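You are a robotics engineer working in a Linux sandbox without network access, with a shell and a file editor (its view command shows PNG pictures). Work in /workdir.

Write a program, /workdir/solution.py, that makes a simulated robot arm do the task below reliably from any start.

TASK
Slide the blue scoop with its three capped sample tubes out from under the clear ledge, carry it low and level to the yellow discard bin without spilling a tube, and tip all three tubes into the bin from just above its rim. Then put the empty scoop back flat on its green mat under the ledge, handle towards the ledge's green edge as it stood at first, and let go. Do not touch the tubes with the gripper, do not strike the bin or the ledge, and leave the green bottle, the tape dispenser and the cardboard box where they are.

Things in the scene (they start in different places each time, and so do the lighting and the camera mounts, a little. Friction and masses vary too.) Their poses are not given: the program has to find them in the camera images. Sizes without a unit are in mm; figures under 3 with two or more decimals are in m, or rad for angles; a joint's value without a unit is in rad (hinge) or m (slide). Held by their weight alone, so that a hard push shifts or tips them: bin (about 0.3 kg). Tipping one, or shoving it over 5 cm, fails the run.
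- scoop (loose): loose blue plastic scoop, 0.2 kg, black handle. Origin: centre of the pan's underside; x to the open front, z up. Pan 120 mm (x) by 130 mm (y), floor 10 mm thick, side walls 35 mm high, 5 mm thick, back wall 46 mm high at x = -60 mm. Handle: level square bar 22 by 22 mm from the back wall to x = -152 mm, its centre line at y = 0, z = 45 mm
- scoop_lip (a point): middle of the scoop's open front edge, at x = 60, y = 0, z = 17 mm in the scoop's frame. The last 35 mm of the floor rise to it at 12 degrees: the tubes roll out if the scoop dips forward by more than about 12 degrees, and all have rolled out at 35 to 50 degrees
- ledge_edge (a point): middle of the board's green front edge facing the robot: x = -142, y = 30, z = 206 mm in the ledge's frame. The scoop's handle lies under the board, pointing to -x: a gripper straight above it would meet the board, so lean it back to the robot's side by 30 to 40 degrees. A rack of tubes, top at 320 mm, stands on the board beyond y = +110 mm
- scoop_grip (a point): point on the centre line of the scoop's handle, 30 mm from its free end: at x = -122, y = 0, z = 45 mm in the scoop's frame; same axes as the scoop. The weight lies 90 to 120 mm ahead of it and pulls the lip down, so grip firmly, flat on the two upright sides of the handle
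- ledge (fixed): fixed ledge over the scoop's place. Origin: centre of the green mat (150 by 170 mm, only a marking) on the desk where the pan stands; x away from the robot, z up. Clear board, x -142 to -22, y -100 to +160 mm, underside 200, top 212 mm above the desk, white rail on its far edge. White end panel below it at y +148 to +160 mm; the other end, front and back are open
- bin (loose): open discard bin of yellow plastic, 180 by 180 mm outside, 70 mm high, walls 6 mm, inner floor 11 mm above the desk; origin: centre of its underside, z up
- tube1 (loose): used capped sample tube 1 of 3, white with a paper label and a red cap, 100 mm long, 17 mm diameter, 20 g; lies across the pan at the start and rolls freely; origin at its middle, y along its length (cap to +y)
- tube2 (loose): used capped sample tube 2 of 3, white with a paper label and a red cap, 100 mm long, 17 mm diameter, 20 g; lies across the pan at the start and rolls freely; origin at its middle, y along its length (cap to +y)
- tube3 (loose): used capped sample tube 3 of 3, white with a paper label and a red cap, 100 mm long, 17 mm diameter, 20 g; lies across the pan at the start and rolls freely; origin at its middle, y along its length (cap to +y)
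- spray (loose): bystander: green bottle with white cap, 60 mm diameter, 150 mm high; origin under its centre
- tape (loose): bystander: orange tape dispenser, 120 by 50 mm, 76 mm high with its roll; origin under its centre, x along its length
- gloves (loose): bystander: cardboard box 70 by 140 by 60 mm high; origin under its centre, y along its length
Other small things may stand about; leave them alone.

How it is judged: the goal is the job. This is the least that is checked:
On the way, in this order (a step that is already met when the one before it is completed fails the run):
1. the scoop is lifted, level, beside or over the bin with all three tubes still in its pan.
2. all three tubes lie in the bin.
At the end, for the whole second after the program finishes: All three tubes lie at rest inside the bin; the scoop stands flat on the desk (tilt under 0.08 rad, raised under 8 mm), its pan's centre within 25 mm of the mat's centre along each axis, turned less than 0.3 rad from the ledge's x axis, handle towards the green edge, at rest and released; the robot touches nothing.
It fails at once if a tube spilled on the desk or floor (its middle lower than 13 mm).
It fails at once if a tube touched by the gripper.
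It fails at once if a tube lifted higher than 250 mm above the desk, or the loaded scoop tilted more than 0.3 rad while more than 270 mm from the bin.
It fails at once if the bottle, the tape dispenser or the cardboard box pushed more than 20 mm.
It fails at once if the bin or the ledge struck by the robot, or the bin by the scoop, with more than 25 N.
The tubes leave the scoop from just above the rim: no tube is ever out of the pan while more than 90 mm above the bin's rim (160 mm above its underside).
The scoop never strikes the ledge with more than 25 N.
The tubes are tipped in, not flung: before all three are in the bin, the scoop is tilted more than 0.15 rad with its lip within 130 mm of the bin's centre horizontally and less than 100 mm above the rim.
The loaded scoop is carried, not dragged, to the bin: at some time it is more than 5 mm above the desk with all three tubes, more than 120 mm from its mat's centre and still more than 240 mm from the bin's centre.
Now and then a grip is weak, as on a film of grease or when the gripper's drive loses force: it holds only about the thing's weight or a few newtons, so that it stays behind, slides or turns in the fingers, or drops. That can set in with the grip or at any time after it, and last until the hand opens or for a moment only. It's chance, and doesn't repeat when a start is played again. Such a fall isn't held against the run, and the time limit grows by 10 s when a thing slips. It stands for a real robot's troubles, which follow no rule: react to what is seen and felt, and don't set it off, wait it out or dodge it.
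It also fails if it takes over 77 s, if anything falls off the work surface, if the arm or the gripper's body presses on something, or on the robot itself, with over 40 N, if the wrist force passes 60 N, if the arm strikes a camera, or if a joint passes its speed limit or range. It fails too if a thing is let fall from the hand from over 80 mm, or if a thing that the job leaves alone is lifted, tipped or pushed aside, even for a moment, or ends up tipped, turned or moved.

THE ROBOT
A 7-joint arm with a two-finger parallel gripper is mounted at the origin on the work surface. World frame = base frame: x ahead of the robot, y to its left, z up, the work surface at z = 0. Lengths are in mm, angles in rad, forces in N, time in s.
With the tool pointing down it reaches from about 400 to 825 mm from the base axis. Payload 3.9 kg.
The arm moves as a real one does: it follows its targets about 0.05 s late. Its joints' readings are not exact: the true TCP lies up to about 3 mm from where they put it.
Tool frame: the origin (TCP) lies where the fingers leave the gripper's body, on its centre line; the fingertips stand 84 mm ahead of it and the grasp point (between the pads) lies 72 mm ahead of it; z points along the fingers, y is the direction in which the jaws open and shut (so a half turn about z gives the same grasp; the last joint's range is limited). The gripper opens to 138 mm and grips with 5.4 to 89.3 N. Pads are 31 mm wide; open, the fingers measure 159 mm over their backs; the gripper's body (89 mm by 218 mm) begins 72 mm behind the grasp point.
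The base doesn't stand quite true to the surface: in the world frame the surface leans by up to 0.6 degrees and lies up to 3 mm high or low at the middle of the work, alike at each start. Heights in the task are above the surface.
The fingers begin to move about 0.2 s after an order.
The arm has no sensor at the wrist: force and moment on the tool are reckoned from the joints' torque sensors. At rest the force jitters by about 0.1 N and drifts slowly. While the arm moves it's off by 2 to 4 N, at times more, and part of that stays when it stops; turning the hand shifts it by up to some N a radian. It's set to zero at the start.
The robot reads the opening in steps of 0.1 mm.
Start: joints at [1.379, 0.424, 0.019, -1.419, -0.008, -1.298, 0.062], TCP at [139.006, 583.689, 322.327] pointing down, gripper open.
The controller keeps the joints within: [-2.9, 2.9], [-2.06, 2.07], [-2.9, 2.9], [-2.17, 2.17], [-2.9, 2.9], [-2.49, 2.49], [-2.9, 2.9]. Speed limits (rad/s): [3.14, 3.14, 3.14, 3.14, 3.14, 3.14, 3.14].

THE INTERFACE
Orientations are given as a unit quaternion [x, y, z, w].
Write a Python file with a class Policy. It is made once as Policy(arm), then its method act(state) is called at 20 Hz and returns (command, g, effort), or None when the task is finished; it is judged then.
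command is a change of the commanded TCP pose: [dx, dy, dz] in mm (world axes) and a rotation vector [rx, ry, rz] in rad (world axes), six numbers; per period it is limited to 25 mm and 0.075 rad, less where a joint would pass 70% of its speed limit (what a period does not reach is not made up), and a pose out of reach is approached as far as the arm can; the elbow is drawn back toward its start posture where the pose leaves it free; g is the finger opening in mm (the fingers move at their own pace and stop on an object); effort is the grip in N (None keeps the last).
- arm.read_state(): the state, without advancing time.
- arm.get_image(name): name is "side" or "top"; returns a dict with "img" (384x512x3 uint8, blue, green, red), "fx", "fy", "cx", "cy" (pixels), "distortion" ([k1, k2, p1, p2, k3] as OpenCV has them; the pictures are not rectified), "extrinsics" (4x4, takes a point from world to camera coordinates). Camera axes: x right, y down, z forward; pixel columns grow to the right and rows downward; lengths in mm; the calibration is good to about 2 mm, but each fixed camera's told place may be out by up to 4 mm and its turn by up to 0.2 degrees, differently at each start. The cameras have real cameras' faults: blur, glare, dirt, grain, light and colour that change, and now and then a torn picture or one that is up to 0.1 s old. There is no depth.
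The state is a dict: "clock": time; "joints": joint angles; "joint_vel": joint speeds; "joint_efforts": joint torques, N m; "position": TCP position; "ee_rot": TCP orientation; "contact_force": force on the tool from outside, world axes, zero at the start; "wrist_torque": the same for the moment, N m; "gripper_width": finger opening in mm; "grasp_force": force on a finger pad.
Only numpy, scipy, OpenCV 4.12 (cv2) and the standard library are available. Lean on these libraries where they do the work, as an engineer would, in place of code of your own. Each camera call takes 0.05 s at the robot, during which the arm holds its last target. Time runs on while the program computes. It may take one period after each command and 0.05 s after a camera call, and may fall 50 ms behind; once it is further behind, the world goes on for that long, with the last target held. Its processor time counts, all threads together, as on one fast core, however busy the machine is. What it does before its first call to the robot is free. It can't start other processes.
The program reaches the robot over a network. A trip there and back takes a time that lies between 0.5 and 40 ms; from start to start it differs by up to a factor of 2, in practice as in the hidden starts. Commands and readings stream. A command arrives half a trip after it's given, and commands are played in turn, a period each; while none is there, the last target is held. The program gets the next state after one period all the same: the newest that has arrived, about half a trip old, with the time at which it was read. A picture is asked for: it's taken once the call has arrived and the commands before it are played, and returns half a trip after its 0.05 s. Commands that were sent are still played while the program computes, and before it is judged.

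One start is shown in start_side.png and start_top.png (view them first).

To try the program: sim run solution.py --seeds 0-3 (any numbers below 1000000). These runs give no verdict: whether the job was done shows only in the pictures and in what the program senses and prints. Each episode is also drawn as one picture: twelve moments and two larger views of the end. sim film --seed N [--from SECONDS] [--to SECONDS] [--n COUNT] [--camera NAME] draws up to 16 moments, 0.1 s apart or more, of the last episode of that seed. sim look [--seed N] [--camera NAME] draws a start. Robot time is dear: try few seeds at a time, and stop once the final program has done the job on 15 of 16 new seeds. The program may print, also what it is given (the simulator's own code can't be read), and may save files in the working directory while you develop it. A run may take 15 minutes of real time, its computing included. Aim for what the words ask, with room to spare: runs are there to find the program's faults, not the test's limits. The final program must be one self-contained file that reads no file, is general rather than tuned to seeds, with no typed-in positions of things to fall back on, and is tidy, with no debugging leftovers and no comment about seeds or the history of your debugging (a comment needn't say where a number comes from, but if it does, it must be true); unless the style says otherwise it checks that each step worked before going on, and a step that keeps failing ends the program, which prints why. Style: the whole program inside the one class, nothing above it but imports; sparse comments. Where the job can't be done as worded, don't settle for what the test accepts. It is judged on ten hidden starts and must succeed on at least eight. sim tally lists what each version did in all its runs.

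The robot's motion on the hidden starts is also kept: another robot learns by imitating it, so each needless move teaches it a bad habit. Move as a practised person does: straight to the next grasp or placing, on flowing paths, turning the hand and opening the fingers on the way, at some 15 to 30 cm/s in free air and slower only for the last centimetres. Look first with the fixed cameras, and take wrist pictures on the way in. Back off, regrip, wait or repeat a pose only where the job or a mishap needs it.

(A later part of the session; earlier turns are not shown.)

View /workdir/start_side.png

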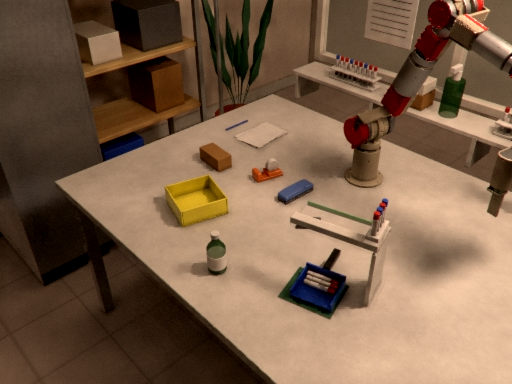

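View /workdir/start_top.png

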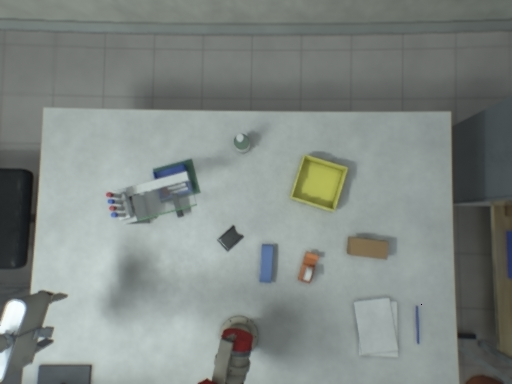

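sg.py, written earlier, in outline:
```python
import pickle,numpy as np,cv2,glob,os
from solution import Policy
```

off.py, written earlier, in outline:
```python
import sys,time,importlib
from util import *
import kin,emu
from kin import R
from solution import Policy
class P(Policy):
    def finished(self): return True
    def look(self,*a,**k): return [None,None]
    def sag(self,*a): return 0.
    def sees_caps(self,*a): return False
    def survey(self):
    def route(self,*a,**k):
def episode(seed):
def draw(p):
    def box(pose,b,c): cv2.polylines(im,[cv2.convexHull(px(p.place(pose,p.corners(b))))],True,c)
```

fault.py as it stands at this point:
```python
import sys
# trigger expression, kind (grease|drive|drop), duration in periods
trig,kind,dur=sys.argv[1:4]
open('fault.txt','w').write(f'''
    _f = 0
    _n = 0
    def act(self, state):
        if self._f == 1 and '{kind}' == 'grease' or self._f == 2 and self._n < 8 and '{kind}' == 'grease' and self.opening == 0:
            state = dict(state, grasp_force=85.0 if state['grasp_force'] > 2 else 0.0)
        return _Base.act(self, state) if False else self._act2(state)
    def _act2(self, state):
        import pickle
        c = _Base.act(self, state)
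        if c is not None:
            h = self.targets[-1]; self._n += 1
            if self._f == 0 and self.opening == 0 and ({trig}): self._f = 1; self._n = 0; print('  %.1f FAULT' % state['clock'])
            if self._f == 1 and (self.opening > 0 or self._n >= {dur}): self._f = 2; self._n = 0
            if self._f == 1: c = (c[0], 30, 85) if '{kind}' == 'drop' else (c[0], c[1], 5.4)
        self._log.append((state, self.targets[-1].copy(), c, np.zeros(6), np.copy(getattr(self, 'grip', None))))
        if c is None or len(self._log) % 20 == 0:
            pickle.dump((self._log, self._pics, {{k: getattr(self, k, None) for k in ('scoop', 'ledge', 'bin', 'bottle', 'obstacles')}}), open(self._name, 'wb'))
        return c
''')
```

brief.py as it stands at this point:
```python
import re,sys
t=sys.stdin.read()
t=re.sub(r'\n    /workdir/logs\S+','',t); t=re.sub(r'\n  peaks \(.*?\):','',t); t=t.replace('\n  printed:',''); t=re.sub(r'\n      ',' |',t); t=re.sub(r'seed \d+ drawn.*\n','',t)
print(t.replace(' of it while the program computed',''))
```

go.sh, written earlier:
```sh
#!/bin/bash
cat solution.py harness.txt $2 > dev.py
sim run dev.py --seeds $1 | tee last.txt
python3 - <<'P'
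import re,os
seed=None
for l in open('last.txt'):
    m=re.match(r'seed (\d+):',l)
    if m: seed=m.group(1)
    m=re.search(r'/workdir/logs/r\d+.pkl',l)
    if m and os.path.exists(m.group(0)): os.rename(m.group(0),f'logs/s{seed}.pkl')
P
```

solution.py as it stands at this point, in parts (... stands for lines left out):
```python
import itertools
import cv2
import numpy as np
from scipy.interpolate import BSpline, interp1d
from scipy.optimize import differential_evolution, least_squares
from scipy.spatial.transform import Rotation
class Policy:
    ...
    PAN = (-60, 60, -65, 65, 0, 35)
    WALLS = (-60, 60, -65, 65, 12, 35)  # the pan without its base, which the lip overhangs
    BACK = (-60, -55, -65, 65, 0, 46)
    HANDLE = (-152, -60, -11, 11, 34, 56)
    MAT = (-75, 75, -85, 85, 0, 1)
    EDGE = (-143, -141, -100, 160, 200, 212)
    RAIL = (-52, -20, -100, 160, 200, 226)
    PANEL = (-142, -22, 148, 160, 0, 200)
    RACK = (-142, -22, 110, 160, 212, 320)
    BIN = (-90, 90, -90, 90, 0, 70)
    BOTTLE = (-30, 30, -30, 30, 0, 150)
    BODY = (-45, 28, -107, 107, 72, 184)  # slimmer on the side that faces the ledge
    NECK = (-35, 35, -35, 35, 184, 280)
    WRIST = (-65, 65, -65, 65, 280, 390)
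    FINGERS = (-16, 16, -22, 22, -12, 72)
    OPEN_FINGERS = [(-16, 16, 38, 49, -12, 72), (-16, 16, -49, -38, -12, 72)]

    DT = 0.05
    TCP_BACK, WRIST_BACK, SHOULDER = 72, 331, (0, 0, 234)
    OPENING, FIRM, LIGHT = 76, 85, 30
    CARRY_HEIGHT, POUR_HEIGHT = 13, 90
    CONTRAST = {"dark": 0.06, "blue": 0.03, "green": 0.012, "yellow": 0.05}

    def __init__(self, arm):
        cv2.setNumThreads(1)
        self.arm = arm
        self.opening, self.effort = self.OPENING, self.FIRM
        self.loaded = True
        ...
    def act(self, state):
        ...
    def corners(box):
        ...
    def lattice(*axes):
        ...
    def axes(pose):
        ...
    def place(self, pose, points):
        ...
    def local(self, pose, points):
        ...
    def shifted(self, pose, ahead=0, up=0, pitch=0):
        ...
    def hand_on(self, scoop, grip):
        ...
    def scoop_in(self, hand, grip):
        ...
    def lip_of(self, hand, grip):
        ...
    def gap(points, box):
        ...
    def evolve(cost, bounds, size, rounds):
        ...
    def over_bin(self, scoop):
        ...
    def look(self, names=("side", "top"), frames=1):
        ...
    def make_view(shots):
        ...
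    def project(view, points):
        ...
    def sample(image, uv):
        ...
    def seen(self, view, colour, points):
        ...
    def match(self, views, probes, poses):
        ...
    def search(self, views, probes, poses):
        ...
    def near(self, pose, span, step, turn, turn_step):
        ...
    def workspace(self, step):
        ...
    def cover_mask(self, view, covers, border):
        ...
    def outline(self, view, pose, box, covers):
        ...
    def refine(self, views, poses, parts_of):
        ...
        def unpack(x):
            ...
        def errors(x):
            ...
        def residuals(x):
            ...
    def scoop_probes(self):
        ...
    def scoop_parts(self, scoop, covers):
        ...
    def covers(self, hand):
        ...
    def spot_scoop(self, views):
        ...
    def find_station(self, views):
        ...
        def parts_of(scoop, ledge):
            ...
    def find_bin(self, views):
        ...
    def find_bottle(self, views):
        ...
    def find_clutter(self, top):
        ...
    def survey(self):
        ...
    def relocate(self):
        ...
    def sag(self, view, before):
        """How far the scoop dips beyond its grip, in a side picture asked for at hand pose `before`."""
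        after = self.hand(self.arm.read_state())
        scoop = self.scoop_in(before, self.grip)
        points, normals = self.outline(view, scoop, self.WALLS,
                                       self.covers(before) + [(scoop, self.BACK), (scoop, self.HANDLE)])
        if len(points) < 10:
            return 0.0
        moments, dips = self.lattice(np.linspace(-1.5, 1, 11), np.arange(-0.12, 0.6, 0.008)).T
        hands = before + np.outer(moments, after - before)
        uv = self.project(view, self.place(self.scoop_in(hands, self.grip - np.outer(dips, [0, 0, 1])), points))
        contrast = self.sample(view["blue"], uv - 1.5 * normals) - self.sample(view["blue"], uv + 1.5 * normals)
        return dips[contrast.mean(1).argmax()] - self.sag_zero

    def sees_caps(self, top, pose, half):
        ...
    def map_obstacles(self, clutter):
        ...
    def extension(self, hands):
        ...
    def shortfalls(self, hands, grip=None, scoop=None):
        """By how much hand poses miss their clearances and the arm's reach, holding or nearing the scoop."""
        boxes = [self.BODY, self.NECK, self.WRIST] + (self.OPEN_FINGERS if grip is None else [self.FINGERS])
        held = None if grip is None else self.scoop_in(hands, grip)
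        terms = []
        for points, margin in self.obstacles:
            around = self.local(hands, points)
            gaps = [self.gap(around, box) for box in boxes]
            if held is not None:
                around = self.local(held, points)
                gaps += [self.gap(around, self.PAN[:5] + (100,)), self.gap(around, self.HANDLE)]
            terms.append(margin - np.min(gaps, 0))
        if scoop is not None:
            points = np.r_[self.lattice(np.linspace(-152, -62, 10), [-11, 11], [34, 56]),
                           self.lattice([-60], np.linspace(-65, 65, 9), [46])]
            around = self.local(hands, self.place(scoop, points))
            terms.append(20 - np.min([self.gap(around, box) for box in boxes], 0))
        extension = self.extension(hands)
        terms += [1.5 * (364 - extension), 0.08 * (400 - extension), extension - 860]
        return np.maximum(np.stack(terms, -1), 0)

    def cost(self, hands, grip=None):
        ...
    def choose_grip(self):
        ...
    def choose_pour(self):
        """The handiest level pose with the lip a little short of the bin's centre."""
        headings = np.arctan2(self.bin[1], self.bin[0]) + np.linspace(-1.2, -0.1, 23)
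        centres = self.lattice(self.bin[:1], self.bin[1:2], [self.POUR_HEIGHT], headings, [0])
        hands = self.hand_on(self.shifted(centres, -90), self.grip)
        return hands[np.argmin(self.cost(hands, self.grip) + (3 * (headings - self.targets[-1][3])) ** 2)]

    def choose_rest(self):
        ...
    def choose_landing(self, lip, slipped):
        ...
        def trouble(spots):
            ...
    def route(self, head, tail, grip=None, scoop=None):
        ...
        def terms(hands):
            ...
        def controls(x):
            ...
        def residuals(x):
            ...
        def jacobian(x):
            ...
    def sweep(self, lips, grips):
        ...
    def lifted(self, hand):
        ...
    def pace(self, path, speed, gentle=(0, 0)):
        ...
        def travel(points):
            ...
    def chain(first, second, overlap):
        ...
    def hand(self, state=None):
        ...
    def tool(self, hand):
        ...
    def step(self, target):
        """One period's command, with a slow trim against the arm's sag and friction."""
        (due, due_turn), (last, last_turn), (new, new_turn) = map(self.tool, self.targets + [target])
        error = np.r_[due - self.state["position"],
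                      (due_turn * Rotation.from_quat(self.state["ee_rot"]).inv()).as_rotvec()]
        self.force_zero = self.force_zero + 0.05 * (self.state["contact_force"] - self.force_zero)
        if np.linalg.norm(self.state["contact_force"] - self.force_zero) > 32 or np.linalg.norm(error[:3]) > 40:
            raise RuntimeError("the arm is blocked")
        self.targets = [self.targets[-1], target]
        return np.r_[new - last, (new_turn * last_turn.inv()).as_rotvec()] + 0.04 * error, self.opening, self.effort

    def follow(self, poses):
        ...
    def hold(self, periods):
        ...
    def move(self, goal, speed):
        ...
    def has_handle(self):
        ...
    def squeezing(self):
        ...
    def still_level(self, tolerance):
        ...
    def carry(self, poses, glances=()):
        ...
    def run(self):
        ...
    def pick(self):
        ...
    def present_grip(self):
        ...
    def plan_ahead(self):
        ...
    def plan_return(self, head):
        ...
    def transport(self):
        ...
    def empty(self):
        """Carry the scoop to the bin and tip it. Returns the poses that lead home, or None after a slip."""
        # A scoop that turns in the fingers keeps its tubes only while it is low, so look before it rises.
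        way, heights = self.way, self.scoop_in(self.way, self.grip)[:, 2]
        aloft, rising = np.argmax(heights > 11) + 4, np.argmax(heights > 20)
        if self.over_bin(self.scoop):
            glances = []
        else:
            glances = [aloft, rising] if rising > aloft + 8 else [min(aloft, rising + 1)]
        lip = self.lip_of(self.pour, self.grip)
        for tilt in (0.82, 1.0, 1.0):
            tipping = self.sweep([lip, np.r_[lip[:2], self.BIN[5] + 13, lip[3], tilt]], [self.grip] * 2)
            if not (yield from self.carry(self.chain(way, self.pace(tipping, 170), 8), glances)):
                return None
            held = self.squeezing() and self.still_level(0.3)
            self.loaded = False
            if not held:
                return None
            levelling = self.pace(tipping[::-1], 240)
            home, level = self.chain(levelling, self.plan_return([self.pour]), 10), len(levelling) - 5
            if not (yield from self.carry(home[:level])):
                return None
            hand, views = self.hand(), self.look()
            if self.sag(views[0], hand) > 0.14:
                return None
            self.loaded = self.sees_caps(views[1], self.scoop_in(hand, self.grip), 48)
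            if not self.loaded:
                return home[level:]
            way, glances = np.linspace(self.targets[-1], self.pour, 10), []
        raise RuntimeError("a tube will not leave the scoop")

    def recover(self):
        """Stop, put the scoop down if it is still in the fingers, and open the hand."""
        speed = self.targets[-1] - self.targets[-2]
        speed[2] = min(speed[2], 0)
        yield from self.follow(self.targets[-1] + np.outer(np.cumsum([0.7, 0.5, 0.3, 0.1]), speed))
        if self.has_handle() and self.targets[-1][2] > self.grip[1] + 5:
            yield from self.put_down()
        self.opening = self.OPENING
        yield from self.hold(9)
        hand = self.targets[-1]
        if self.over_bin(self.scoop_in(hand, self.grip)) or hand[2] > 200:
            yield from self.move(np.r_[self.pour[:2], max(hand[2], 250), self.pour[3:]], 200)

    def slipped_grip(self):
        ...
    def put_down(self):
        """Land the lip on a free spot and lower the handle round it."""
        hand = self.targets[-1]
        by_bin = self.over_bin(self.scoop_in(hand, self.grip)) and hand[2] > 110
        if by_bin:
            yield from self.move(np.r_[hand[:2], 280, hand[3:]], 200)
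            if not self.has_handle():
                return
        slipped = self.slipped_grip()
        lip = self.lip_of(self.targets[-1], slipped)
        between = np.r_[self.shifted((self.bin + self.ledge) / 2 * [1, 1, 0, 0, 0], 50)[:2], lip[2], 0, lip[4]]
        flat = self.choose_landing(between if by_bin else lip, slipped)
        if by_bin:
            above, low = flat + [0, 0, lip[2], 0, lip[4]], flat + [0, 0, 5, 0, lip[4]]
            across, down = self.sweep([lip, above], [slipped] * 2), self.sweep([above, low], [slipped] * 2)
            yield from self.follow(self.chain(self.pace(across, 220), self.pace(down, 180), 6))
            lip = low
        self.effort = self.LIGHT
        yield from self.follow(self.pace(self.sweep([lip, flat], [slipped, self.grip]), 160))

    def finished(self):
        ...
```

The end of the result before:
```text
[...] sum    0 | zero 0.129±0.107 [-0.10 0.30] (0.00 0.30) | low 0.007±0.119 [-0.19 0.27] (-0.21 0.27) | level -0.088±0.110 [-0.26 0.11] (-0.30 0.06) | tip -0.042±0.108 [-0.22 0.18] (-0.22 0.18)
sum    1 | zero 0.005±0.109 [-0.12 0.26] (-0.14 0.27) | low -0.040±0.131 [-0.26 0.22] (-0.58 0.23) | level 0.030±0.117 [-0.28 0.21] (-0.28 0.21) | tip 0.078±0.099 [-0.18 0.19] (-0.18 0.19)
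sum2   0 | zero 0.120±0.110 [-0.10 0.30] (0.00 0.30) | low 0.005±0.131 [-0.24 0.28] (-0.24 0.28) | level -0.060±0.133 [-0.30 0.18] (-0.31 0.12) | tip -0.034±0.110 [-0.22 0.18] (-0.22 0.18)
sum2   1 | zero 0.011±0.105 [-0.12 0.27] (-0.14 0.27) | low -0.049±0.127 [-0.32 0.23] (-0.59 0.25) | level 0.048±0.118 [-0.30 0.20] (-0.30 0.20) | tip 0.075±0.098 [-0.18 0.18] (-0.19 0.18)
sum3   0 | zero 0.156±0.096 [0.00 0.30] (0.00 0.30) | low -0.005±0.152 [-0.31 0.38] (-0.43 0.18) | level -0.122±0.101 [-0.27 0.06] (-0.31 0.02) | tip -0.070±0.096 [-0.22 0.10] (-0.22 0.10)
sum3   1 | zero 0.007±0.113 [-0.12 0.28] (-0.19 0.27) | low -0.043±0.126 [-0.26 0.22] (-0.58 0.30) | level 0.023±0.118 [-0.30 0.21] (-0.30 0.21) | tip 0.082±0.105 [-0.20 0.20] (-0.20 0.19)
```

```bash
cd /workdir && cat > sg2.py <<'P'
from sg import *
D=[d for d in D if d['kind'] in('level','tip')]
for name,f in F.items():
  for bn,box in (('W',p.WALLS),('P',p.PAN)):
    for front in (0,1):
        out='%-6s %s %d'%(name,bn,front); E=np.array([[sag(d,f,front,dl,box=box) for dl in (0,.2)] for d in D])
        for k in ('level','tip'):
            e=E[[d['kind']==k for d in D]]; out+=' | %s %.3f±%.3f [%.2f %.2f] (%.2f %.2f)'%(k,e[:,0].mean(),e[:,0].std(),e[:,0].min(),e[:,0].max(),e[:,1].min(),e[:,1].max())
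        print(out)
print(len(D))
P
python3 sg2.py
```

```text
blue   W 0 | level 0.059±0.037 [0.01 0.14] (0.01 0.14) | tip 0.107±0.036 [0.03 0.18] (0.03 0.18)
blue   W 1 | level 0.053±0.040 [0.00 0.17] (0.00 0.17) | tip 0.069±0.053 [-0.02 0.22] (-0.02 0.22)
blue   P 0 | level 0.035±0.044 [-0.04 0.14] (-0.04 0.14) | tip 0.050±0.047 [-0.04 0.18] (-0.05 0.20)
blue   P 1 | level 0.016±0.026 [-0.04 0.06] (-0.04 0.05) | tip 0.026±0.029 [-0.02 0.07] (-0.03 0.06)
b.25   W 0 | level 0.050±0.048 [-0.02 0.14] (-0.06 0.14) | tip 0.090±0.037 [0.02 0.18] (0.02 0.18)
b.25   W 1 | level 0.032±0.040 [-0.02 0.11] (-0.02 0.11) | tip 0.078±0.053 [-0.02 0.22] (-0.02 0.21)
b.25   P 0 | level 0.010±0.034 [-0.05 0.06] (-0.05 0.08) | tip 0.020±0.033 [-0.04 0.08] (-0.04 0.07)
b.25   P 1 | level -0.005±0.022 [-0.05 0.04] (-0.05 0.04) | tip 0.007±0.031 [-0.04 0.08] (-0.04 0.04)
b.15   W 0 | level 0.052±0.051 [-0.03 0.14] (-0.08 0.13) | tip 0.096±0.029 [0.04 0.17] (0.04 0.17)
b.15   W 1 | level 0.043±0.064 [-0.06 0.14] (-0.06 0.14) | tip 0.080±0.045 [-0.02 0.18] (-0.02 0.18)
b.15   P 0 | level 0.005±0.035 [-0.06 0.06] (-0.06 0.06) | tip 0.019±0.032 [-0.04 0.09] (-0.04 0.08)
b.15   P 1 | level -0.007±0.024 [-0.05 0.03] (-0.05 0.03) | tip -0.001±0.027 [-0.04 0.04] (-0.04 0.04)
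b+.5d  W 0 | level 0.049±0.031 [-0.01 0.10] (-0.01 0.10) | tip 0.089±0.044 [0.02 0.18] (0.02 0.18)
b+.5d  W 1 | level 0.040±0.022 [0.01 0.08] (0.00 0.08) | tip 0.051±0.031 [-0.02 0.10] (-0.02 0.10)
b+.5d  P 0 | level 0.026±0.032 [-0.02 0.10] (-0.02 0.10) | tip 0.038±0.026 [-0.01 0.08] (-0.01 0.08)
b+.5d  P 1 | level 0.022±0.021 [-0.02 0.06] (-0.02 0.06) | tip 0.025±0.025 [-0.02 0.08] (-0.01 0.06)
b+d    W 0 | level 0.047±0.029 [-0.01 0.10] (-0.01 0.09) | tip 0.064±0.039 [-0.01 0.14] (-0.02 0.14)
b+d    W 1 | level 0.039±0.020 [0.01 0.07] (0.02 0.07) | tip 0.043±0.030 [-0.02 0.10] (-0.02 0.10)
b+d    P 0 | level 0.027±0.030 [-0.02 0.08] (-0.02 0.09) | tip 0.035±0.021 [-0.01 0.08] (0.00 0.08)
b+d    P 1 | level 0.025±0.020 [-0.02 0.06] (-0.02 0.07) | tip 0.025±0.019 [-0.02 0.06] (-0.01 0.06)
max    W 0 | level 0.048±0.039 [-0.01 0.12] (-0.02 0.13) | tip 0.078±0.033 [0.02 0.14] (0.02 0.14)
max    W 1 | level 0.034±0.039 [-0.02 0.12] (-0.02 0.12) | tip 0.044±0.032 [-0.02 0.10] (-0.03 0.10)
max    P 0 | level 0.015±0.033 [-0.05 0.07] (-0.05 0.08) | tip 0.022±0.028 [-0.03 0.07] (-0.02 0.07)
max    P 1 | level 0.007±0.035 [-0.05 0.09] (-0.05 0.08) | tip 0.006±0.028 [-0.04 0.06] (-0.04 0.03)
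sum    W 0 | level 0.035±0.048 [-0.05 0.13] (-0.05 0.13) | tip 0.084±0.021 [0.04 0.11] (0.03 0.11)
sum    W 1 | level 0.028±0.037 [-0.05 0.10] (-0.05 0.10) | tip 0.077±0.033 [0.01 0.12] (-0.03 0.12)
sum    P 0 | level 0.010±0.029 [-0.02 0.06] (-0.04 0.06) | tip 0.024±0.032 [-0.03 0.10] (-0.03 0.08)
sum    P 1 | level 0.001±0.022 [-0.03 0.04] (-0.03 0.04) | tip -0.001±0.020 [-0.04 0.03] (-0.04 0.02)
sum2   W 0 | level 0.053±0.054 [-0.05 0.13] (-0.05 0.13) | tip 0.082±0.023 [0.03 0.11] (0.02 0.11)
sum2   W 1 | level 0.052±0.055 [-0.05 0.14] (-0.05 0.14) | tip 0.080±0.036 [0.00 0.12] (0.02 0.12)
sum2   P 0 | level 0.011±0.027 [-0.02 0.06] (-0.04 0.06) | tip 0.027±0.033 [-0.02 0.10] (-0.03 0.08)
sum2   P 1 | level 0.004±0.021 [-0.02 0.04] (-0.02 0.05) | tip 0.002±0.018 [-0.03 0.03] (-0.04 0.02)
sum3   W 0 | level 0.030±0.042 [-0.05 0.13] (-0.05 0.13) | tip 0.087±0.021 [0.04 0.11] (0.04 0.15)
sum3   W 1 | level 0.024±0.035 [-0.05 0.10] (-0.05 0.10) | tip 0.083±0.035 [-0.02 0.13] (-0.04 0.15)
sum3   P 0 | level 0.009±0.029 [-0.03 0.06] (-0.04 0.07) | tip 0.026±0.030 [-0.02 0.10] (-0.03 0.08)
sum3   P 1 | level 0.003±0.023 [-0.03 0.04] (-0.03 0.04) | tip 0.001±0.020 [-0.03 0.03] (-0.03 0.02)
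33
```

```bash
cd /workdir && python3 - <<'P'
s=open('solution.py').read()
def rep(a,b):
    global s
    assert s.count(a)==1,a; s=s.replace(a,b)
rep('''    CARRY_HEIGHT, POUR_HEIGHT = 13, 90
''','''    CARRY_HEIGHT, POUR_HEIGHT, SAG_ROOM = 13, 90, 20
''')
rep('''        points, normals = self.outline(view, scoop, self.WALLS,
                                       self.covers(before) + [(scoop, self.BACK), (scoop, self.HANDLE)])
        if len(points) < 10:
            return 0.0
''','''        covers = self.covers(before) + [(scoop, self.BACK), (scoop, self.HANDLE)]
        if scoop[2] > self.BIN[5]:
            # Aloft, the whole pan stands out, though its shaded walls may look black.
            image, zero = np.clip(2 * view["blue"] + view["dark"] - view["yellow"], -0.3, 1), 0.0
            points, normals = self.outline(view, scoop, self.PAN, covers)
            closed = points[:, 0] < self.PAN[1] - 0.1
            points, normals = points[closed], normals[closed]
        else:
            image, zero = view["blue"], self.sag_zero
            points, normals = self.outline(view, scoop, self.WALLS, covers)
        if len(points) < 10:
            return 0.0
''')
rep('''        contrast = self.sample(view["blue"], uv - 1.5 * normals) - self.sample(view["blue"], uv + 1.5 * normals)
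        return dips[contrast.mean(1).argmax()] - self.sag_zero
''','''        contrast = self.sample(image, uv - 1.5 * normals) - self.sample(image, uv + 1.5 * normals)
        return dips[contrast.mean(1).argmax()] - zero
''')
rep('''        terms = []
        for points, margin''','''        pan = self.PAN[:4] + (0 if self.loaded else -self.SAG_ROOM, 100)
        terms = []
        for points, margin''')
rep("self.gap(around, self.PAN[:5] + (100,))","self.gap(around, pan)")
rep('''        centres = self.lattice(self.bin[:1], self.bin[1:2], [self.POUR_HEIGHT], headings, [0])
''','''        height = self.POUR_HEIGHT + (0 if self.loaded else self.SAG_ROOM)
        centres = self.lattice(self.bin[:1], self.bin[1:2], [height], headings, [0])
''')
rep('''        lip = self.lip_of(self.pour, self.grip)
        for tilt in (0.82, 1.0, 1.0):
            tipping = self.sweep([lip, np.r_[lip[:2], self.BIN[5] + 13, lip[3], tilt]], [self.grip] * 2)
''','''        lip = self.lip_of(self.pour, self.grip)
        for tilt in (0.82, 1.0, 1.0):
            tipped = np.r_[lip[:2], self.BIN[5] + 13, lip[3], tilt]
            tipping = self.sweep([lip, tipped], [self.grip] * 2)
''')
rep("self.still_level(0.3)","self.still_level(0.12)")
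rep('''            levelling = self.pace(tipping[::-1], 240)
            home, level = self.chain(levelling, self.plan_return([self.pour]), 10), len(levelling) - 5
''','''            levelling = self.pace(self.sweep([tipped, lip + [0, 0, self.SAG_ROOM, 0, 0]], [self.grip] * 2), 240)
            home, level = self.chain(levelling, self.plan_return([levelling[-1]]), 10), len(levelling) - 5
''')
rep("if self.sag(views[0], hand) > 0.14:","if self.sag(views[0], hand) > 0.12:")
rep("np.linspace(self.targets[-1], self.pour, 10), []","self.pace(np.linspace(self.targets[-1], self.pour, 10), 100), []")
rep('''            yield from self.move(np.r_[self.pour[:2], max(hand[2], 250), self.pour[3:]], 200)
''','''            yield from self.move(np.r_[self.pour[:2], max(hand[2], 250), self.pour[3], 0], 200)
''')
rep('''            yield from self.move(np.r_[hand[:2], 280, hand[3:]], 200)
''','''            # Leaning back at this height would take the shoulder through its singularity.
            yield from self.move(np.r_[hand[:2], 280, hand[3], max(hand[4], 0.1)], 200)
''')
open('solution.py','w').write(s)
P
cat > land2.py <<'P'
import sys,importlib,numpy as np,time
if sys.argv[1]=='old':
    import v19; sys.modules['solution']=v19
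import off,kin,emu
from multiprocessing import Pool
mode=sys.argv[2]
class Q(off.P):
    dropped=False
    def sag(self,view,h):
        s=self.scoop_in(h,self.grip)
        if not hasattr(self,'hit') and ((mode=='tip' and s[4]>.5) or (mode!='tip' and s[4]<.5 and s[2]>70)): self.hit=1; self.dropped=mode=='drop'; return .5
        return 0.
    def has_handle(self): return not self.dropped
    def slipped_grip(self): return self.grip-[0,0,self.rng.uniform(0,.6)]
    def choose_landing(self,l,s):
        self.flat=super().choose_landing(l,s); self.g0=self.grip.copy(); return self.flat
    def relocate(self):
        if self.dropped:
            self.dropped=False; self.flat=self.choose_landing(np.r_[self.shifted((self.bin+self.ledge)/2*[1,1,0,0,0],50)[:2],50,self.rng.uniform(-.6,.2),0],self.grip)
        return self.shifted(self.flat,-60)
off.P=Q
def job(seed):
    import io,contextlib
    with contextlib.redirect_stdout(io.StringIO()) as f: p,o=off.episode(seed)
    H=o[:,9:]; g=[min(p.gap(p.local(H,pts),b).min() for b in (p.BODY,p.NECK,p.WRIST,p.FINGERS)) for pts,m in p.obstacles]
    return g[0],g[1],o[260:,1].min(),o[:,7].max(),len(o)*.05,'Stop' in f.getvalue()
r=np.array(Pool(4).map(job,range(32)),float); print(sys.argv[1:]); 
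for n,c in zip(('ledge','bin','q2min','err','T','stop'),r.T): print('  ',n,np.sort(c).round(2)[[0,1,2,8,16,24,-3,-2,-1]])
P
for a in "old level" "new level" "new tip" "old drop" "new drop"; do python3 land2.py $a; done; python3 off.py 0 24
```

```text
['old', 'level']
   ledge [ 8.99  9.78 13.89 15.67 17.01 18.03 19.46 19.62 19.68]
   bin [ 28.09  31.02  34.    52.02  71.14  81.16 103.44 104.06 112.06]
   q2min [-1.26 -1.22 -1.21 -1.11  0.03  0.07  0.09  0.25  0.25]
   err [ 0.01  0.01  0.01  0.01  0.01 22.36 44.23 52.31 55.68]
   T [22.1  22.25 22.3  22.95 23.7  24.05 24.5  24.8  25.7 ]
   stop [0. 0. 0. 0. 0. 0. 1. 1. 1.]
['new', 'level']
   ledge [ 9.78 13.89 14.53 15.85 17.03 18.38 19.46 19.62 19.68]
   bin [ 21.6   29.24  30.95  43.65  64.27  72.96  85.91 107.87 114.52]
   q2min [0.22 0.23 0.23 0.27 0.28 0.29 0.31 0.32 0.32]
   err [0.01 0.01 0.01 0.01 0.01 0.01 0.08 2.24 2.89]
   T [23.45 23.6  23.6  24.45 25.3  25.8  26.15 26.3  27.  ]
   stop [0. 0. 0. 0. 0. 0. 0. 0. 0.]
['new', 'tip']
   ledge [ 9.78 13.89 14.53 15.85 17.03 18.38 19.46 19.62 19.68]
   bin [ 24.11  24.27  25.26  44.94  64.2   72.14  95.43 108.52 109.2 ]
   q2min [0.26 0.27 0.27 0.28 0.29 0.31 0.32 0.34 0.34]
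   err [0.01 0.01 0.01 0.01 0.01 0.01 0.08 2.24 2.89]
   T [21.35 21.7  21.8  22.35 22.9  23.4  23.7  23.95 24.7 ]
   stop [0. 0. 0. 0. 0. 0. 0. 0. 0.]
['old', 'drop']
   ledge [ 9.78 13.89 14.53 16.01 17.03 18.03 18.78 19.46 19.62]
   bin [ 30.62  58.47  71.21  84.87  95.63 108.45 118.72 118.99 119.91]
   q2min [0.07 0.09 0.09 0.11 0.19 0.35 0.37 0.39 0.39]
   err [0.01 0.01 0.01 0.01 0.01 0.01 0.08 2.24 2.89]
   T [18.9  18.95 19.   19.5  20.1  20.5  20.9  21.15 21.8 ]
   stop [0. 0. 0. 0. 0. 0. 0. 0. 0.]
['new', 'drop']
   ledge [ 9.78 13.89 14.53 16.01 17.03 18.03 18.78 19.46 19.62]
   bin [ 30.62  58.47  71.21  85.3   96.49 109.2  119.16 119.31 120.36]
   q2min [0.19 0.19 0.19 0.21 0.22 0.23 0.26 0.26 0.27]
   err [0.01 0.01 0.01 0.01 0.01 0.01 0.08 2.24 2.89]
   T [19.   19.15 19.15 19.55 20.25 20.55 21.05 21.05 21.95]
   stop [0. 0. 0. 0. 0. 0. 0. 0. 0.]
 0 L[627.1  311.52   0.2 ] lean 30 gx -130 T 16.7 err  0.0@ 0.0 0.0 q3 -1.09 q5 -0.13 q6 -0.03 dq 1.3 | [2 0 0 0 1] d422 2.15s 0| [ 4 21  0  0] d377 3.07s 0| [1 5 0 0] d375 1.61s 0| zmax 95 risk 1.2s
 1 L[570.28 233.94   0.43] lean 27 gx -130 T 17.4 err  0.0@ 0.0 0.0 q3 -1.01 q5 -0.21 q6 -0.22 dq 1.7 | [9 0 0 0 1] d363 4.41s 0| [10 24  0  0] d362 1.96s 0| [2 4 0 0] d362 2.19s 0| zmax 91 risk 1.4s
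 2 L[595.23 319.76   0.2 ] lean 30 gx -128 T 16.8 err  0.0@ 0.0 0.0 q3 -1.24 q5 -0.27 q6 -0.01 dq 2.2 | [1 0 0 0 1] d401 2.70s 0| [ 4 22  0  0] d368 1.91s 0| [2 4 0 0] d364 2.43s 0| zmax 93 risk 1.2s
 3 L[573.22 285.05   0.05] lean 27 gx -130 T 17.7 err  0.0@ 0.0 0.0 q3 -1.06 q5 -0.24 q6 -0.13 dq 1.8 | [3 0 0 0 0] d432 1.60s 0| [ 5 25  2  0] d362 2.66s 0| [2 7 2 0] d362 2.87s 0| zmax 92 risk 1.5s
 4 L[622.81 319.9    0.39] lean 30 gx -128 T 16.4 err  0.0@ 0.0 0.0 q3 -1.05 q5 -0.36 q6 0.00 dq 1.0 | [1 0 0 0 1] d418 2.58s 0| [ 3 24  0  0] d392 2.03s 0| [1 6 0 0] d392 2.41s 0| zmax 95 risk 1.2s
 5 L[622.3  198.45   0.48] lean 27 gx -122 T 15.1 err  0.0@ 0.0 0.0 q3 -0.78 q5 -0.12 q6 -0.17 dq 1.2 | [2 0 0 0 1] d387 5.46s 0| [ 0 23  1  0] d384 1.17s 0| [2 5 1 0] d386 0.18s 0| zmax 96 risk 1.1s
 6 L[618.56 257.73   0.43] lean 30 gx -130 T 16.0 err  2.2@ 4.4 0.3 q3 -1.24 q5 -0.32 q6 -0.01 dq 2.2 | [3 0 0 0 1] d392 2.57s 0| [ 5 24  1  0] d372 4.05s 0| [2 5 1 0] d372 3.11s 0| zmax 95 risk 1.3s
 7 L[586.28 316.54   0.06] lean 27 gx -122 T 16.7 err  0.0@ 0.0 0.0 q3 -1.08 q5 -0.28 q6 -0.11 dq 1.5 | [0 0 0 0 0] d442 1.58s 0| [ 2 23  0  0] d377 1.98s 0| [2 6 0 0] d373 3.97s 0| zmax 93 risk 1.2s
 8 L[574.33 308.72   0.31] lean 27 gx -122 T 16.2 err  0.0@ 0.0 0.0 q3 -0.73 q5 -0.09 q6 -0.09 dq 1.4 | [0 0 0 0 1] d393 3.06s 0| [ 1 23  0  0] d384 1.30s 0| [1 6 0 0] d385 2.39s 0| zmax 93 risk 1.3s
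 9 L[629.5  237.79   0.04] lean 30 gx -130 T 16.6 err  0.0@ 0.0 0.0 q3 -1.16 q5 -0.29 q6 -0.04 dq 2.1 | [1 0 0 0 0] d428 1.00s 0| [ 4 22  0  0] d380 3.12s 0| [2 5 0 0] d367 1.92s 0| zmax 93 risk 1.1s
10 L[631.22 319.09   0.47] lean 28 gx -122 T 16.8 err  0.0@ 0.0 0.0 q3 -0.83 q5 -0.12 q6 -0.07 dq 1.3 | [1 0 0 0 1] d433 3.72s 0| [ 2 24  1  0] d384 1.83s 0| [0 6 0 0] d392 1.65s 0| zmax 95 risk 1.3s
11 L[571.26 319.98   0.04] lean 27 gx -122 T 16.9 err  0.0@ 0.0 0.0 q3 -1.18 q5 -0.31 q6 -0.12 dq 1.7 | [0 0 0 0 0] d418 2.25s 0| [ 2 23  0  0] d370 3.42s 0| [2 5 0 0] d366 1.64s 0| zmax 93 risk 1.2s
12 L[571.36 263.73   0.38] lean 29 gx -130 T 16.9 err  0.0@ 0.0 0.0 q3 -1.09 q5 -0.24 q6 -0.12 dq 2.1 | [4 0 0 0 1] d367 2.60s 0| [ 6 23  2  0] d363 3.12s 0| [1 6 2 0] d363 2.08s 0| zmax 92 risk 1.5s
13 L[629.65 198.09   0.48] lean 27 gx -122 T 15.4 err  0.0@ 0.0 0.0 q3 -0.77 q5 -0.12 q6 -0.16 dq 1.2 | [0 0 0 0 1] d402 7.13s 0| [ 0 23  1  0] d386 1.26s 0| [2 5 1 0] d382 0.18s 0| zmax 95 risk 1.1s
14 L[626.76 272.42   0.28] lean 27 gx -122 T 16.3 err  0.0@ 0.0 0.0 q3 -1.05 q5 -0.12 q6 -0.09 dq 1.4 | [0 0 0 0 1] d427 3.01s 0| [ 1 23  0  0] d379 2.17s 0| [0 5 0 0] d392 2.45s 0| zmax 93 risk 1.2s
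15 L[593.89 319.64   0.47] lean 30 gx -124 T 16.2 err  0.0@ 0.0 0.0 q3 -1.16 q5 -0.32 q6 -0.02 dq 1.2 | [1 0 0 0 1] d397 4.39s 0| [ 3 24  1  0] d382 1.75s 0| [1 6 0 0] d382 2.15s 0| zmax 93 risk 1.2s
16 L[612.58 200.84   0.48] lean 27 gx -122 T 15.5 err  0.0@ 0.0 0.0 q3 -0.92 q5 -0.11 q6 -0.19 dq 1.3 | [1 0 0 0 1] d381 4.72s 0| [ 2 22  0  0] d376 0.86s 0| [1 6 0 0] d375 0.14s 0| zmax 94 risk 1.1s
17 L[631.46 291.49   0.11] lean 27 gx -122 T 15.8 err  0.0@ 0.0 0.0 q3 -1.16 q5 -0.36 q6 -0.13 dq 1.1 | [5 0 0 0 0] d452 2.11s 0| [ 5 22  0  0] d379 1.81s 0| [1 6 0 0] d381 1.90s 0| zmax 94 risk 1.1s
18 L[579.79 316.4    0.29] lean 30 gx -128 T 16.6 err  0.5@13.5 0.2 q3 -1.13 q5 -0.28 q6 -0.02 dq 2.2 | [2 0 0 0 1] d386 2.43s 0| [ 4 24  0  0] d379 2.21s 0| [2 4 0 0] d367 1.86s 0| zmax 95 risk 1.2s
19 L[575.88 318.42   0.08] lean 29 gx -126 T 16.8 err  0.1@ 4.0 0.0 q3 -1.19 q5 -0.28 q6 -0.06 dq 2.2 | [0 0 0 0 0] d408 2.12s 0| [ 3 23  2  0] d367 1.59s 0| [2 5 1 0] d366 1.93s 0| zmax 92 risk 1.2s
20 L[582.02 199.87   0.48] lean 24 gx -126 T 15.9 err  0.0@ 0.0 0.0 q3 -0.82 q5 -0.08 q6 -0.28 dq 1.4 | [1 0 0 0 1] d374 5.88s 0| [ 2 21  0  0] d374 2.15s 0| [2 6 0 0] d377 1.77s 0| zmax 94 risk 1.1s
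21 L[611.78 319.68   0.47] lean 27 gx -122 T 15.7 err  0.0@ 0.0 0.0 q3 -0.89 q5 -0.24 q6 -0.08 dq 1.7 | [0 0 0 0 1] d420 2.15s 0| [ 0 25  0  0] d388 0.97s 0| [0 7 0 0] d396 0.88s 0| zmax 93 risk 1.2s
22 L[622.74 198.4    0.04] lean 30 gx -130 T 16.7 err  2.9@ 5.6 0.1 q3 -0.89 q5 -0.18 q6 -0.06 dq 2.2 | [3 0 0 0 0] d403 5.25s 0| [ 5 23  1  0] d363 2.24s 0| [2 4 1 0] d363 2.15s 0| zmax 93 risk 1.5s
23 L[604.47 269.64   0.18] lean 27 gx -122 T 15.9 err  0.0@ 0.0 0.0 q3 -1.11 q5 -0.31 q6 -0.08 dq 1.4 | [0 0 0 0 1] d414 1.67s 0| [ 2 25  0  0] d383 0.66s 0| [1 6 0 0] d384 0.39s 0| zmax 93 risk 1.1s
```

```bash
cd /workdir && export OMP_NUM_THREADS=1 OPENBLAS_NUM_THREADS=1; python3 stats.py 30 31 32 33 34 35 36 37 40 41 26 27 28 101 105 107; sed -i 's/np.linalg.norm(error\[:3\]) > 40/np.linalg.norm(error[:3]) > 25/' solution.py
python3 fault.py "self.loaded and self.scoop_in(h,self.grip)[4]>0.12" grease 5 && ./go.sh 107 fault.txt | python3 brief.py | cut -c1-900; grep drawn last.txt
python3 fault.py "not self.loaded and self.scoop_in(h,self.grip)[4]<0.45" grease 1000 && ./go.sh 103 fault.txt | python3 brief.py | cut -c1-900; grep drawn last.txt
```

```text
30 lean 29 min gap ledge/bin/bottle [13.4 15.3 26.3] track 9.7 ext 356 T 18.4
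31 lean 29 min gap ledge/bin/bottle [15.3 12.9 28.2] track 9.3 ext 379 T 17.9
32 lean 29 min gap ledge/bin/bottle [17.2 13.1 27.9] track 10.0 ext 364 T 18.6
33 lean 28 min gap ledge/bin/bottle [16.7 14.  26.7] track 10.0 ext 375 T 17.7
34 lean 28 min gap ledge/bin/bottle [16.8 14.2 25.2] track 9.8 ext 376 T 18.0
35 lean 27 min gap ledge/bin/bottle [17.  12.5 24.6] track 10.2 ext 378 T 17.6
36 lean 28 min gap ledge/bin/bottle [15.1 14.7 26.9] track 10.0 ext 362 T 18.1
37 lean 29 min gap ledge/bin/bottle [16.8 14.1 31.9] track 9.6 ext 388 T 17.8
40 lean 27 min gap ledge/bin/bottle [16.4 14.9 31.2] track 12.1 ext 378 T 21.9
41 lean 27 min gap ledge/bin/bottle [15.6 13.2 25.2] track 9.0 ext 383 T 24.2
26 lean 27 min gap ledge/bin/bottle [15.6 20.8 30.6] track 11.2 ext 372 T 24.9
27 lean 27 min gap ledge/bin/bottle [14.8 -0.1 48.6] track 14.3 ext 379 T 23.2
28 lean 24 min gap ledge/bin/bottle [11.  16.5 57.4] track 10.9 ext 363 T 23.7
101 lean 27 min gap ledge/bin/bottle [15.  14.4 46. ] track 10.0 ext 384 T 19.2
105 lean 27 min gap ledge/bin/bottle [15.2 15.7 47.5] track 11.0 ext 384 T 19.8
107 lean 28 min gap ledge/bin/bottle [17.4 11.5 38.9] track 12.5 ext 381 T 18.2
seed 107: ran (26.57 s, 0.7 s) {'wrist_N': 9.65, 'joint_speed': 0.37} |station [610.11, 256.02, 0.38] [  1.1 -11.9] 0.12 True |4.5 sag 0.03 z 0 |5.2 sag -0.01 z 9 |6.5 sag 0.02 z 17 |9.0 FAULT |10.9 sag 0.19 z 126
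    The grip failed; taking the scoop afresh. |12.1 slipped by 0.28 |caps 48 False max -0.50 med -0.63 |19.3 relocated [598.81, -83.51, 0.0, 0.37, 0.0] |20.9 sag 0.03 z 0 |station [610.75, 256.88, 0.38] [ 1.6 -6.9] -0.02 True |caps 80 True max 0.54 med 0.10
    Done: the scoop is empty and on its mat, and there are tubes in the bin.
1 run

seed 107 drawn, picture: /workdir/pics/film_62_107.png
seed 103: ran (29.93 s, 1.0 s) {'wrist_N': 11.08, 'joint_speed': 0.81} |station [587.2, 231.82, 0.44] [  8.5 -11.7] 0.04 True |4.8 sag -0.01 z 0 |5.4 sag -0.02 z 9 |6.0 sag -0.01 z 20 |10.7 sag 0.02 z 124 |11.9 FAULT |13.0 sag 0.26 z 112
    The grip failed; taking the scoop afresh. |15.0 slipped by 0.64 |caps 48 False max -0.14 med -0.50 |23.4 relocated [559.21, 57.29, 0.0, 0.59, 0.0] |24.9 sag -0.01 z 0 |station [586.97, 232.27, 0.44] [2.4 1. ] -0.03 True |caps 80 True max 0.57 med 0.08
    Done: the scoop is empty and on its mat, and there are tubes in the bin.
1 run

seed 103 drawn, picture: /workdir/pics/film_63_103.png
```

View /workdir/pics/film_62_107.png

View /workdir/pics/film_63_103.png

```bash
cd /workdir && export OMP_NUM_THREADS=1; python3 stats.py 107 103; sim tally | tail -3; python3 - <<'P'
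import pickle,numpy as np
from solution import Policy
for s in (107,103):
    log,pics,sc=pickle.load(open(f'logs/s{s}.pkl','rb')); p=Policy(None)
    v=[[p.make_view([c])] for i,n,c in pics if n=='top']; vs=[[p.make_view([c])] for i,n,c in pics if n=='side']
    print(s,p.find_bin(v[0]+vs[0]),p.find_bin(v[-1]+vs[-1]),'q2min',min(l[0]['joints'][1] for l in log[200:]))
P
```

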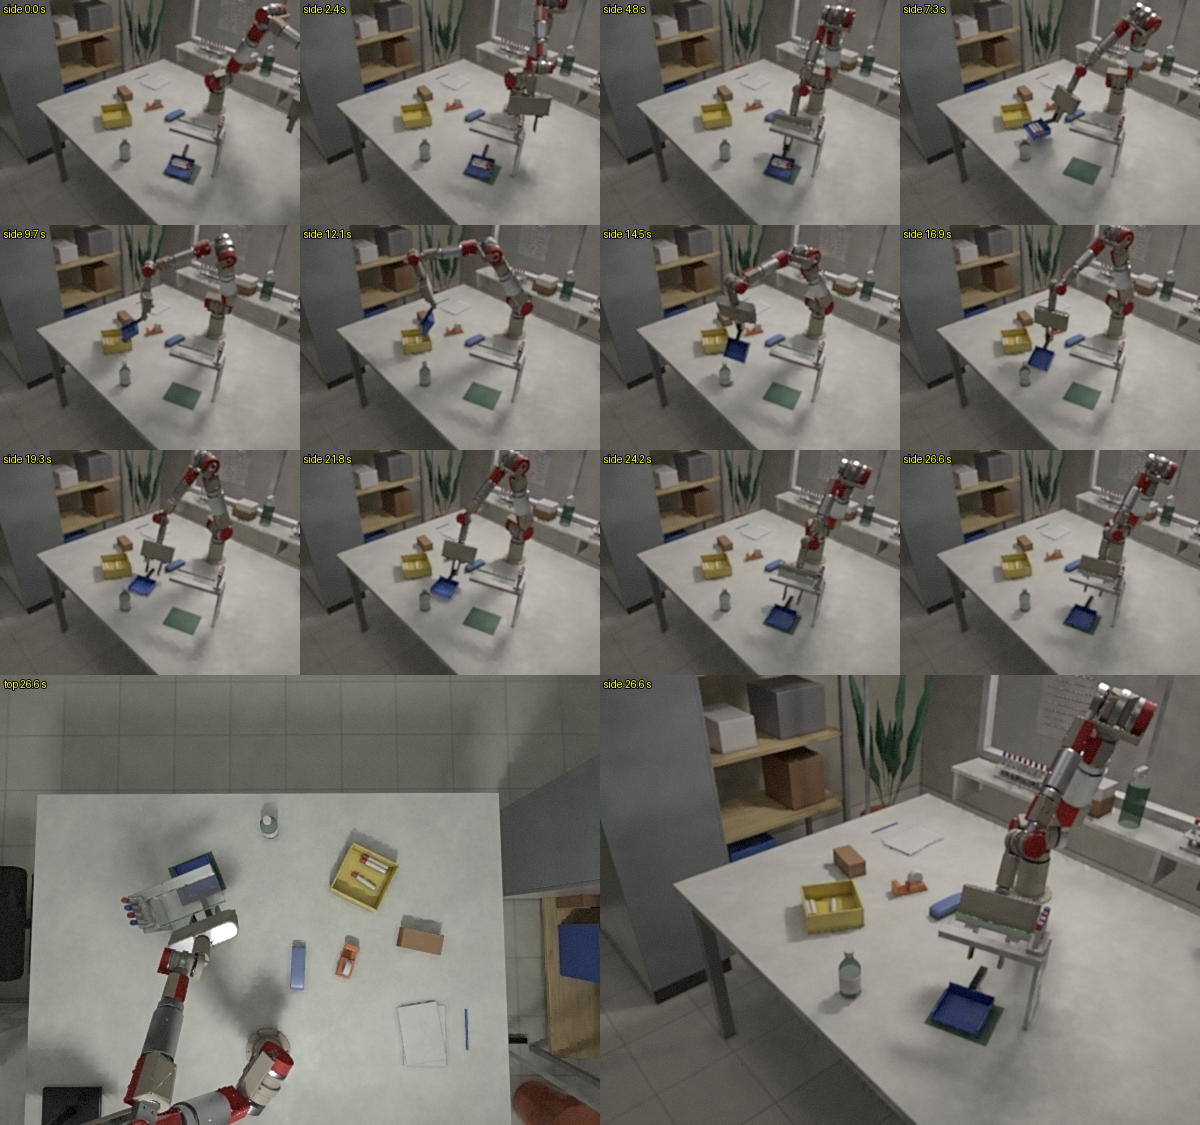

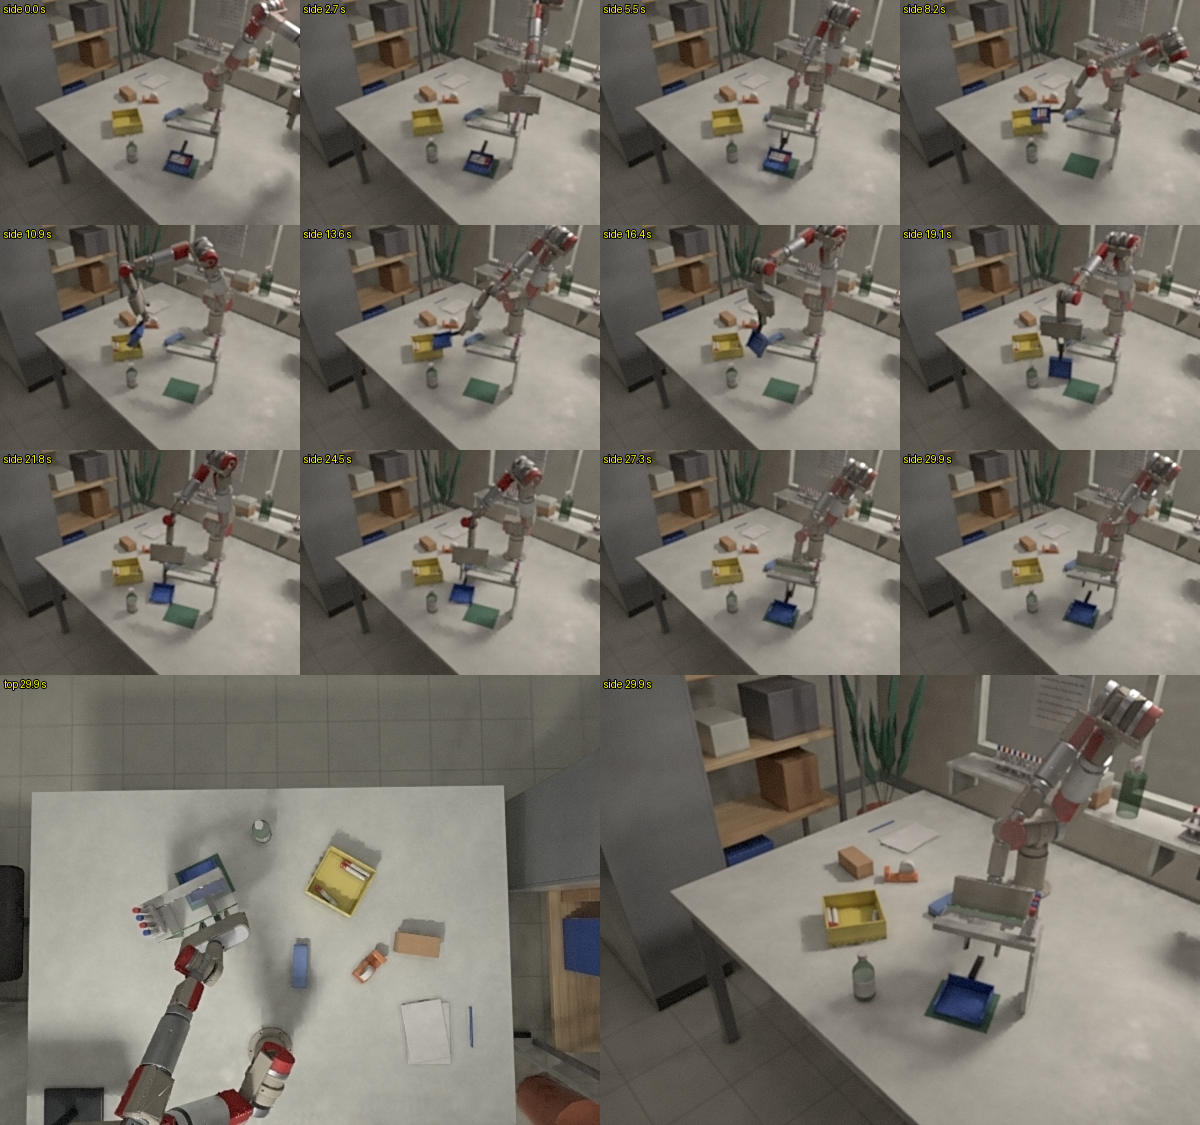

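```text
107 lean 27 min gap ledge/bin/bottle [17.4 17.3 38.6] track 12.5 ext 385 T 25.0
103 lean 26 min gap ledge/bin/bottle [-2.6 19.7 15.4] track 17.2 ext 360 T 28.4
version 21, dev.py: 1 runs, on seeds 107; peak wrist force 10 N, highest fall 43 mm, largest shift of a thing to be left alone 0 mm
version 22, dev.py: 1 runs, on seeds 103; peak wrist force 11 N, highest fall 71 mm, largest shift of a thing to be left alone 0 mm
The program as it stands hasn't run.
107 (array([ 6.08982897e+02, -3.39511402e+02,  0.00000000e+00, -4.75071653e-01,
        0.00000000e+00]), np.True_) (array([ 6.09069111e+02, -3.39608900e+02,  0.00000000e+00, -4.79010425e-01,
        0.00000000e+00]), np.True_) q2min 0.3196835746633804
103 (array([ 5.87364885e+02, -2.36872023e+02,  0.00000000e+00, -5.54780300e-01,
        0.00000000e+00]), np.True_) (array([ 5.82127714e+02, -2.42116114e+02,  0.00000000e+00, -5.43078146e-01,
        0.00000000e+00]), np.True_) q2min 0.22741246391022862
```

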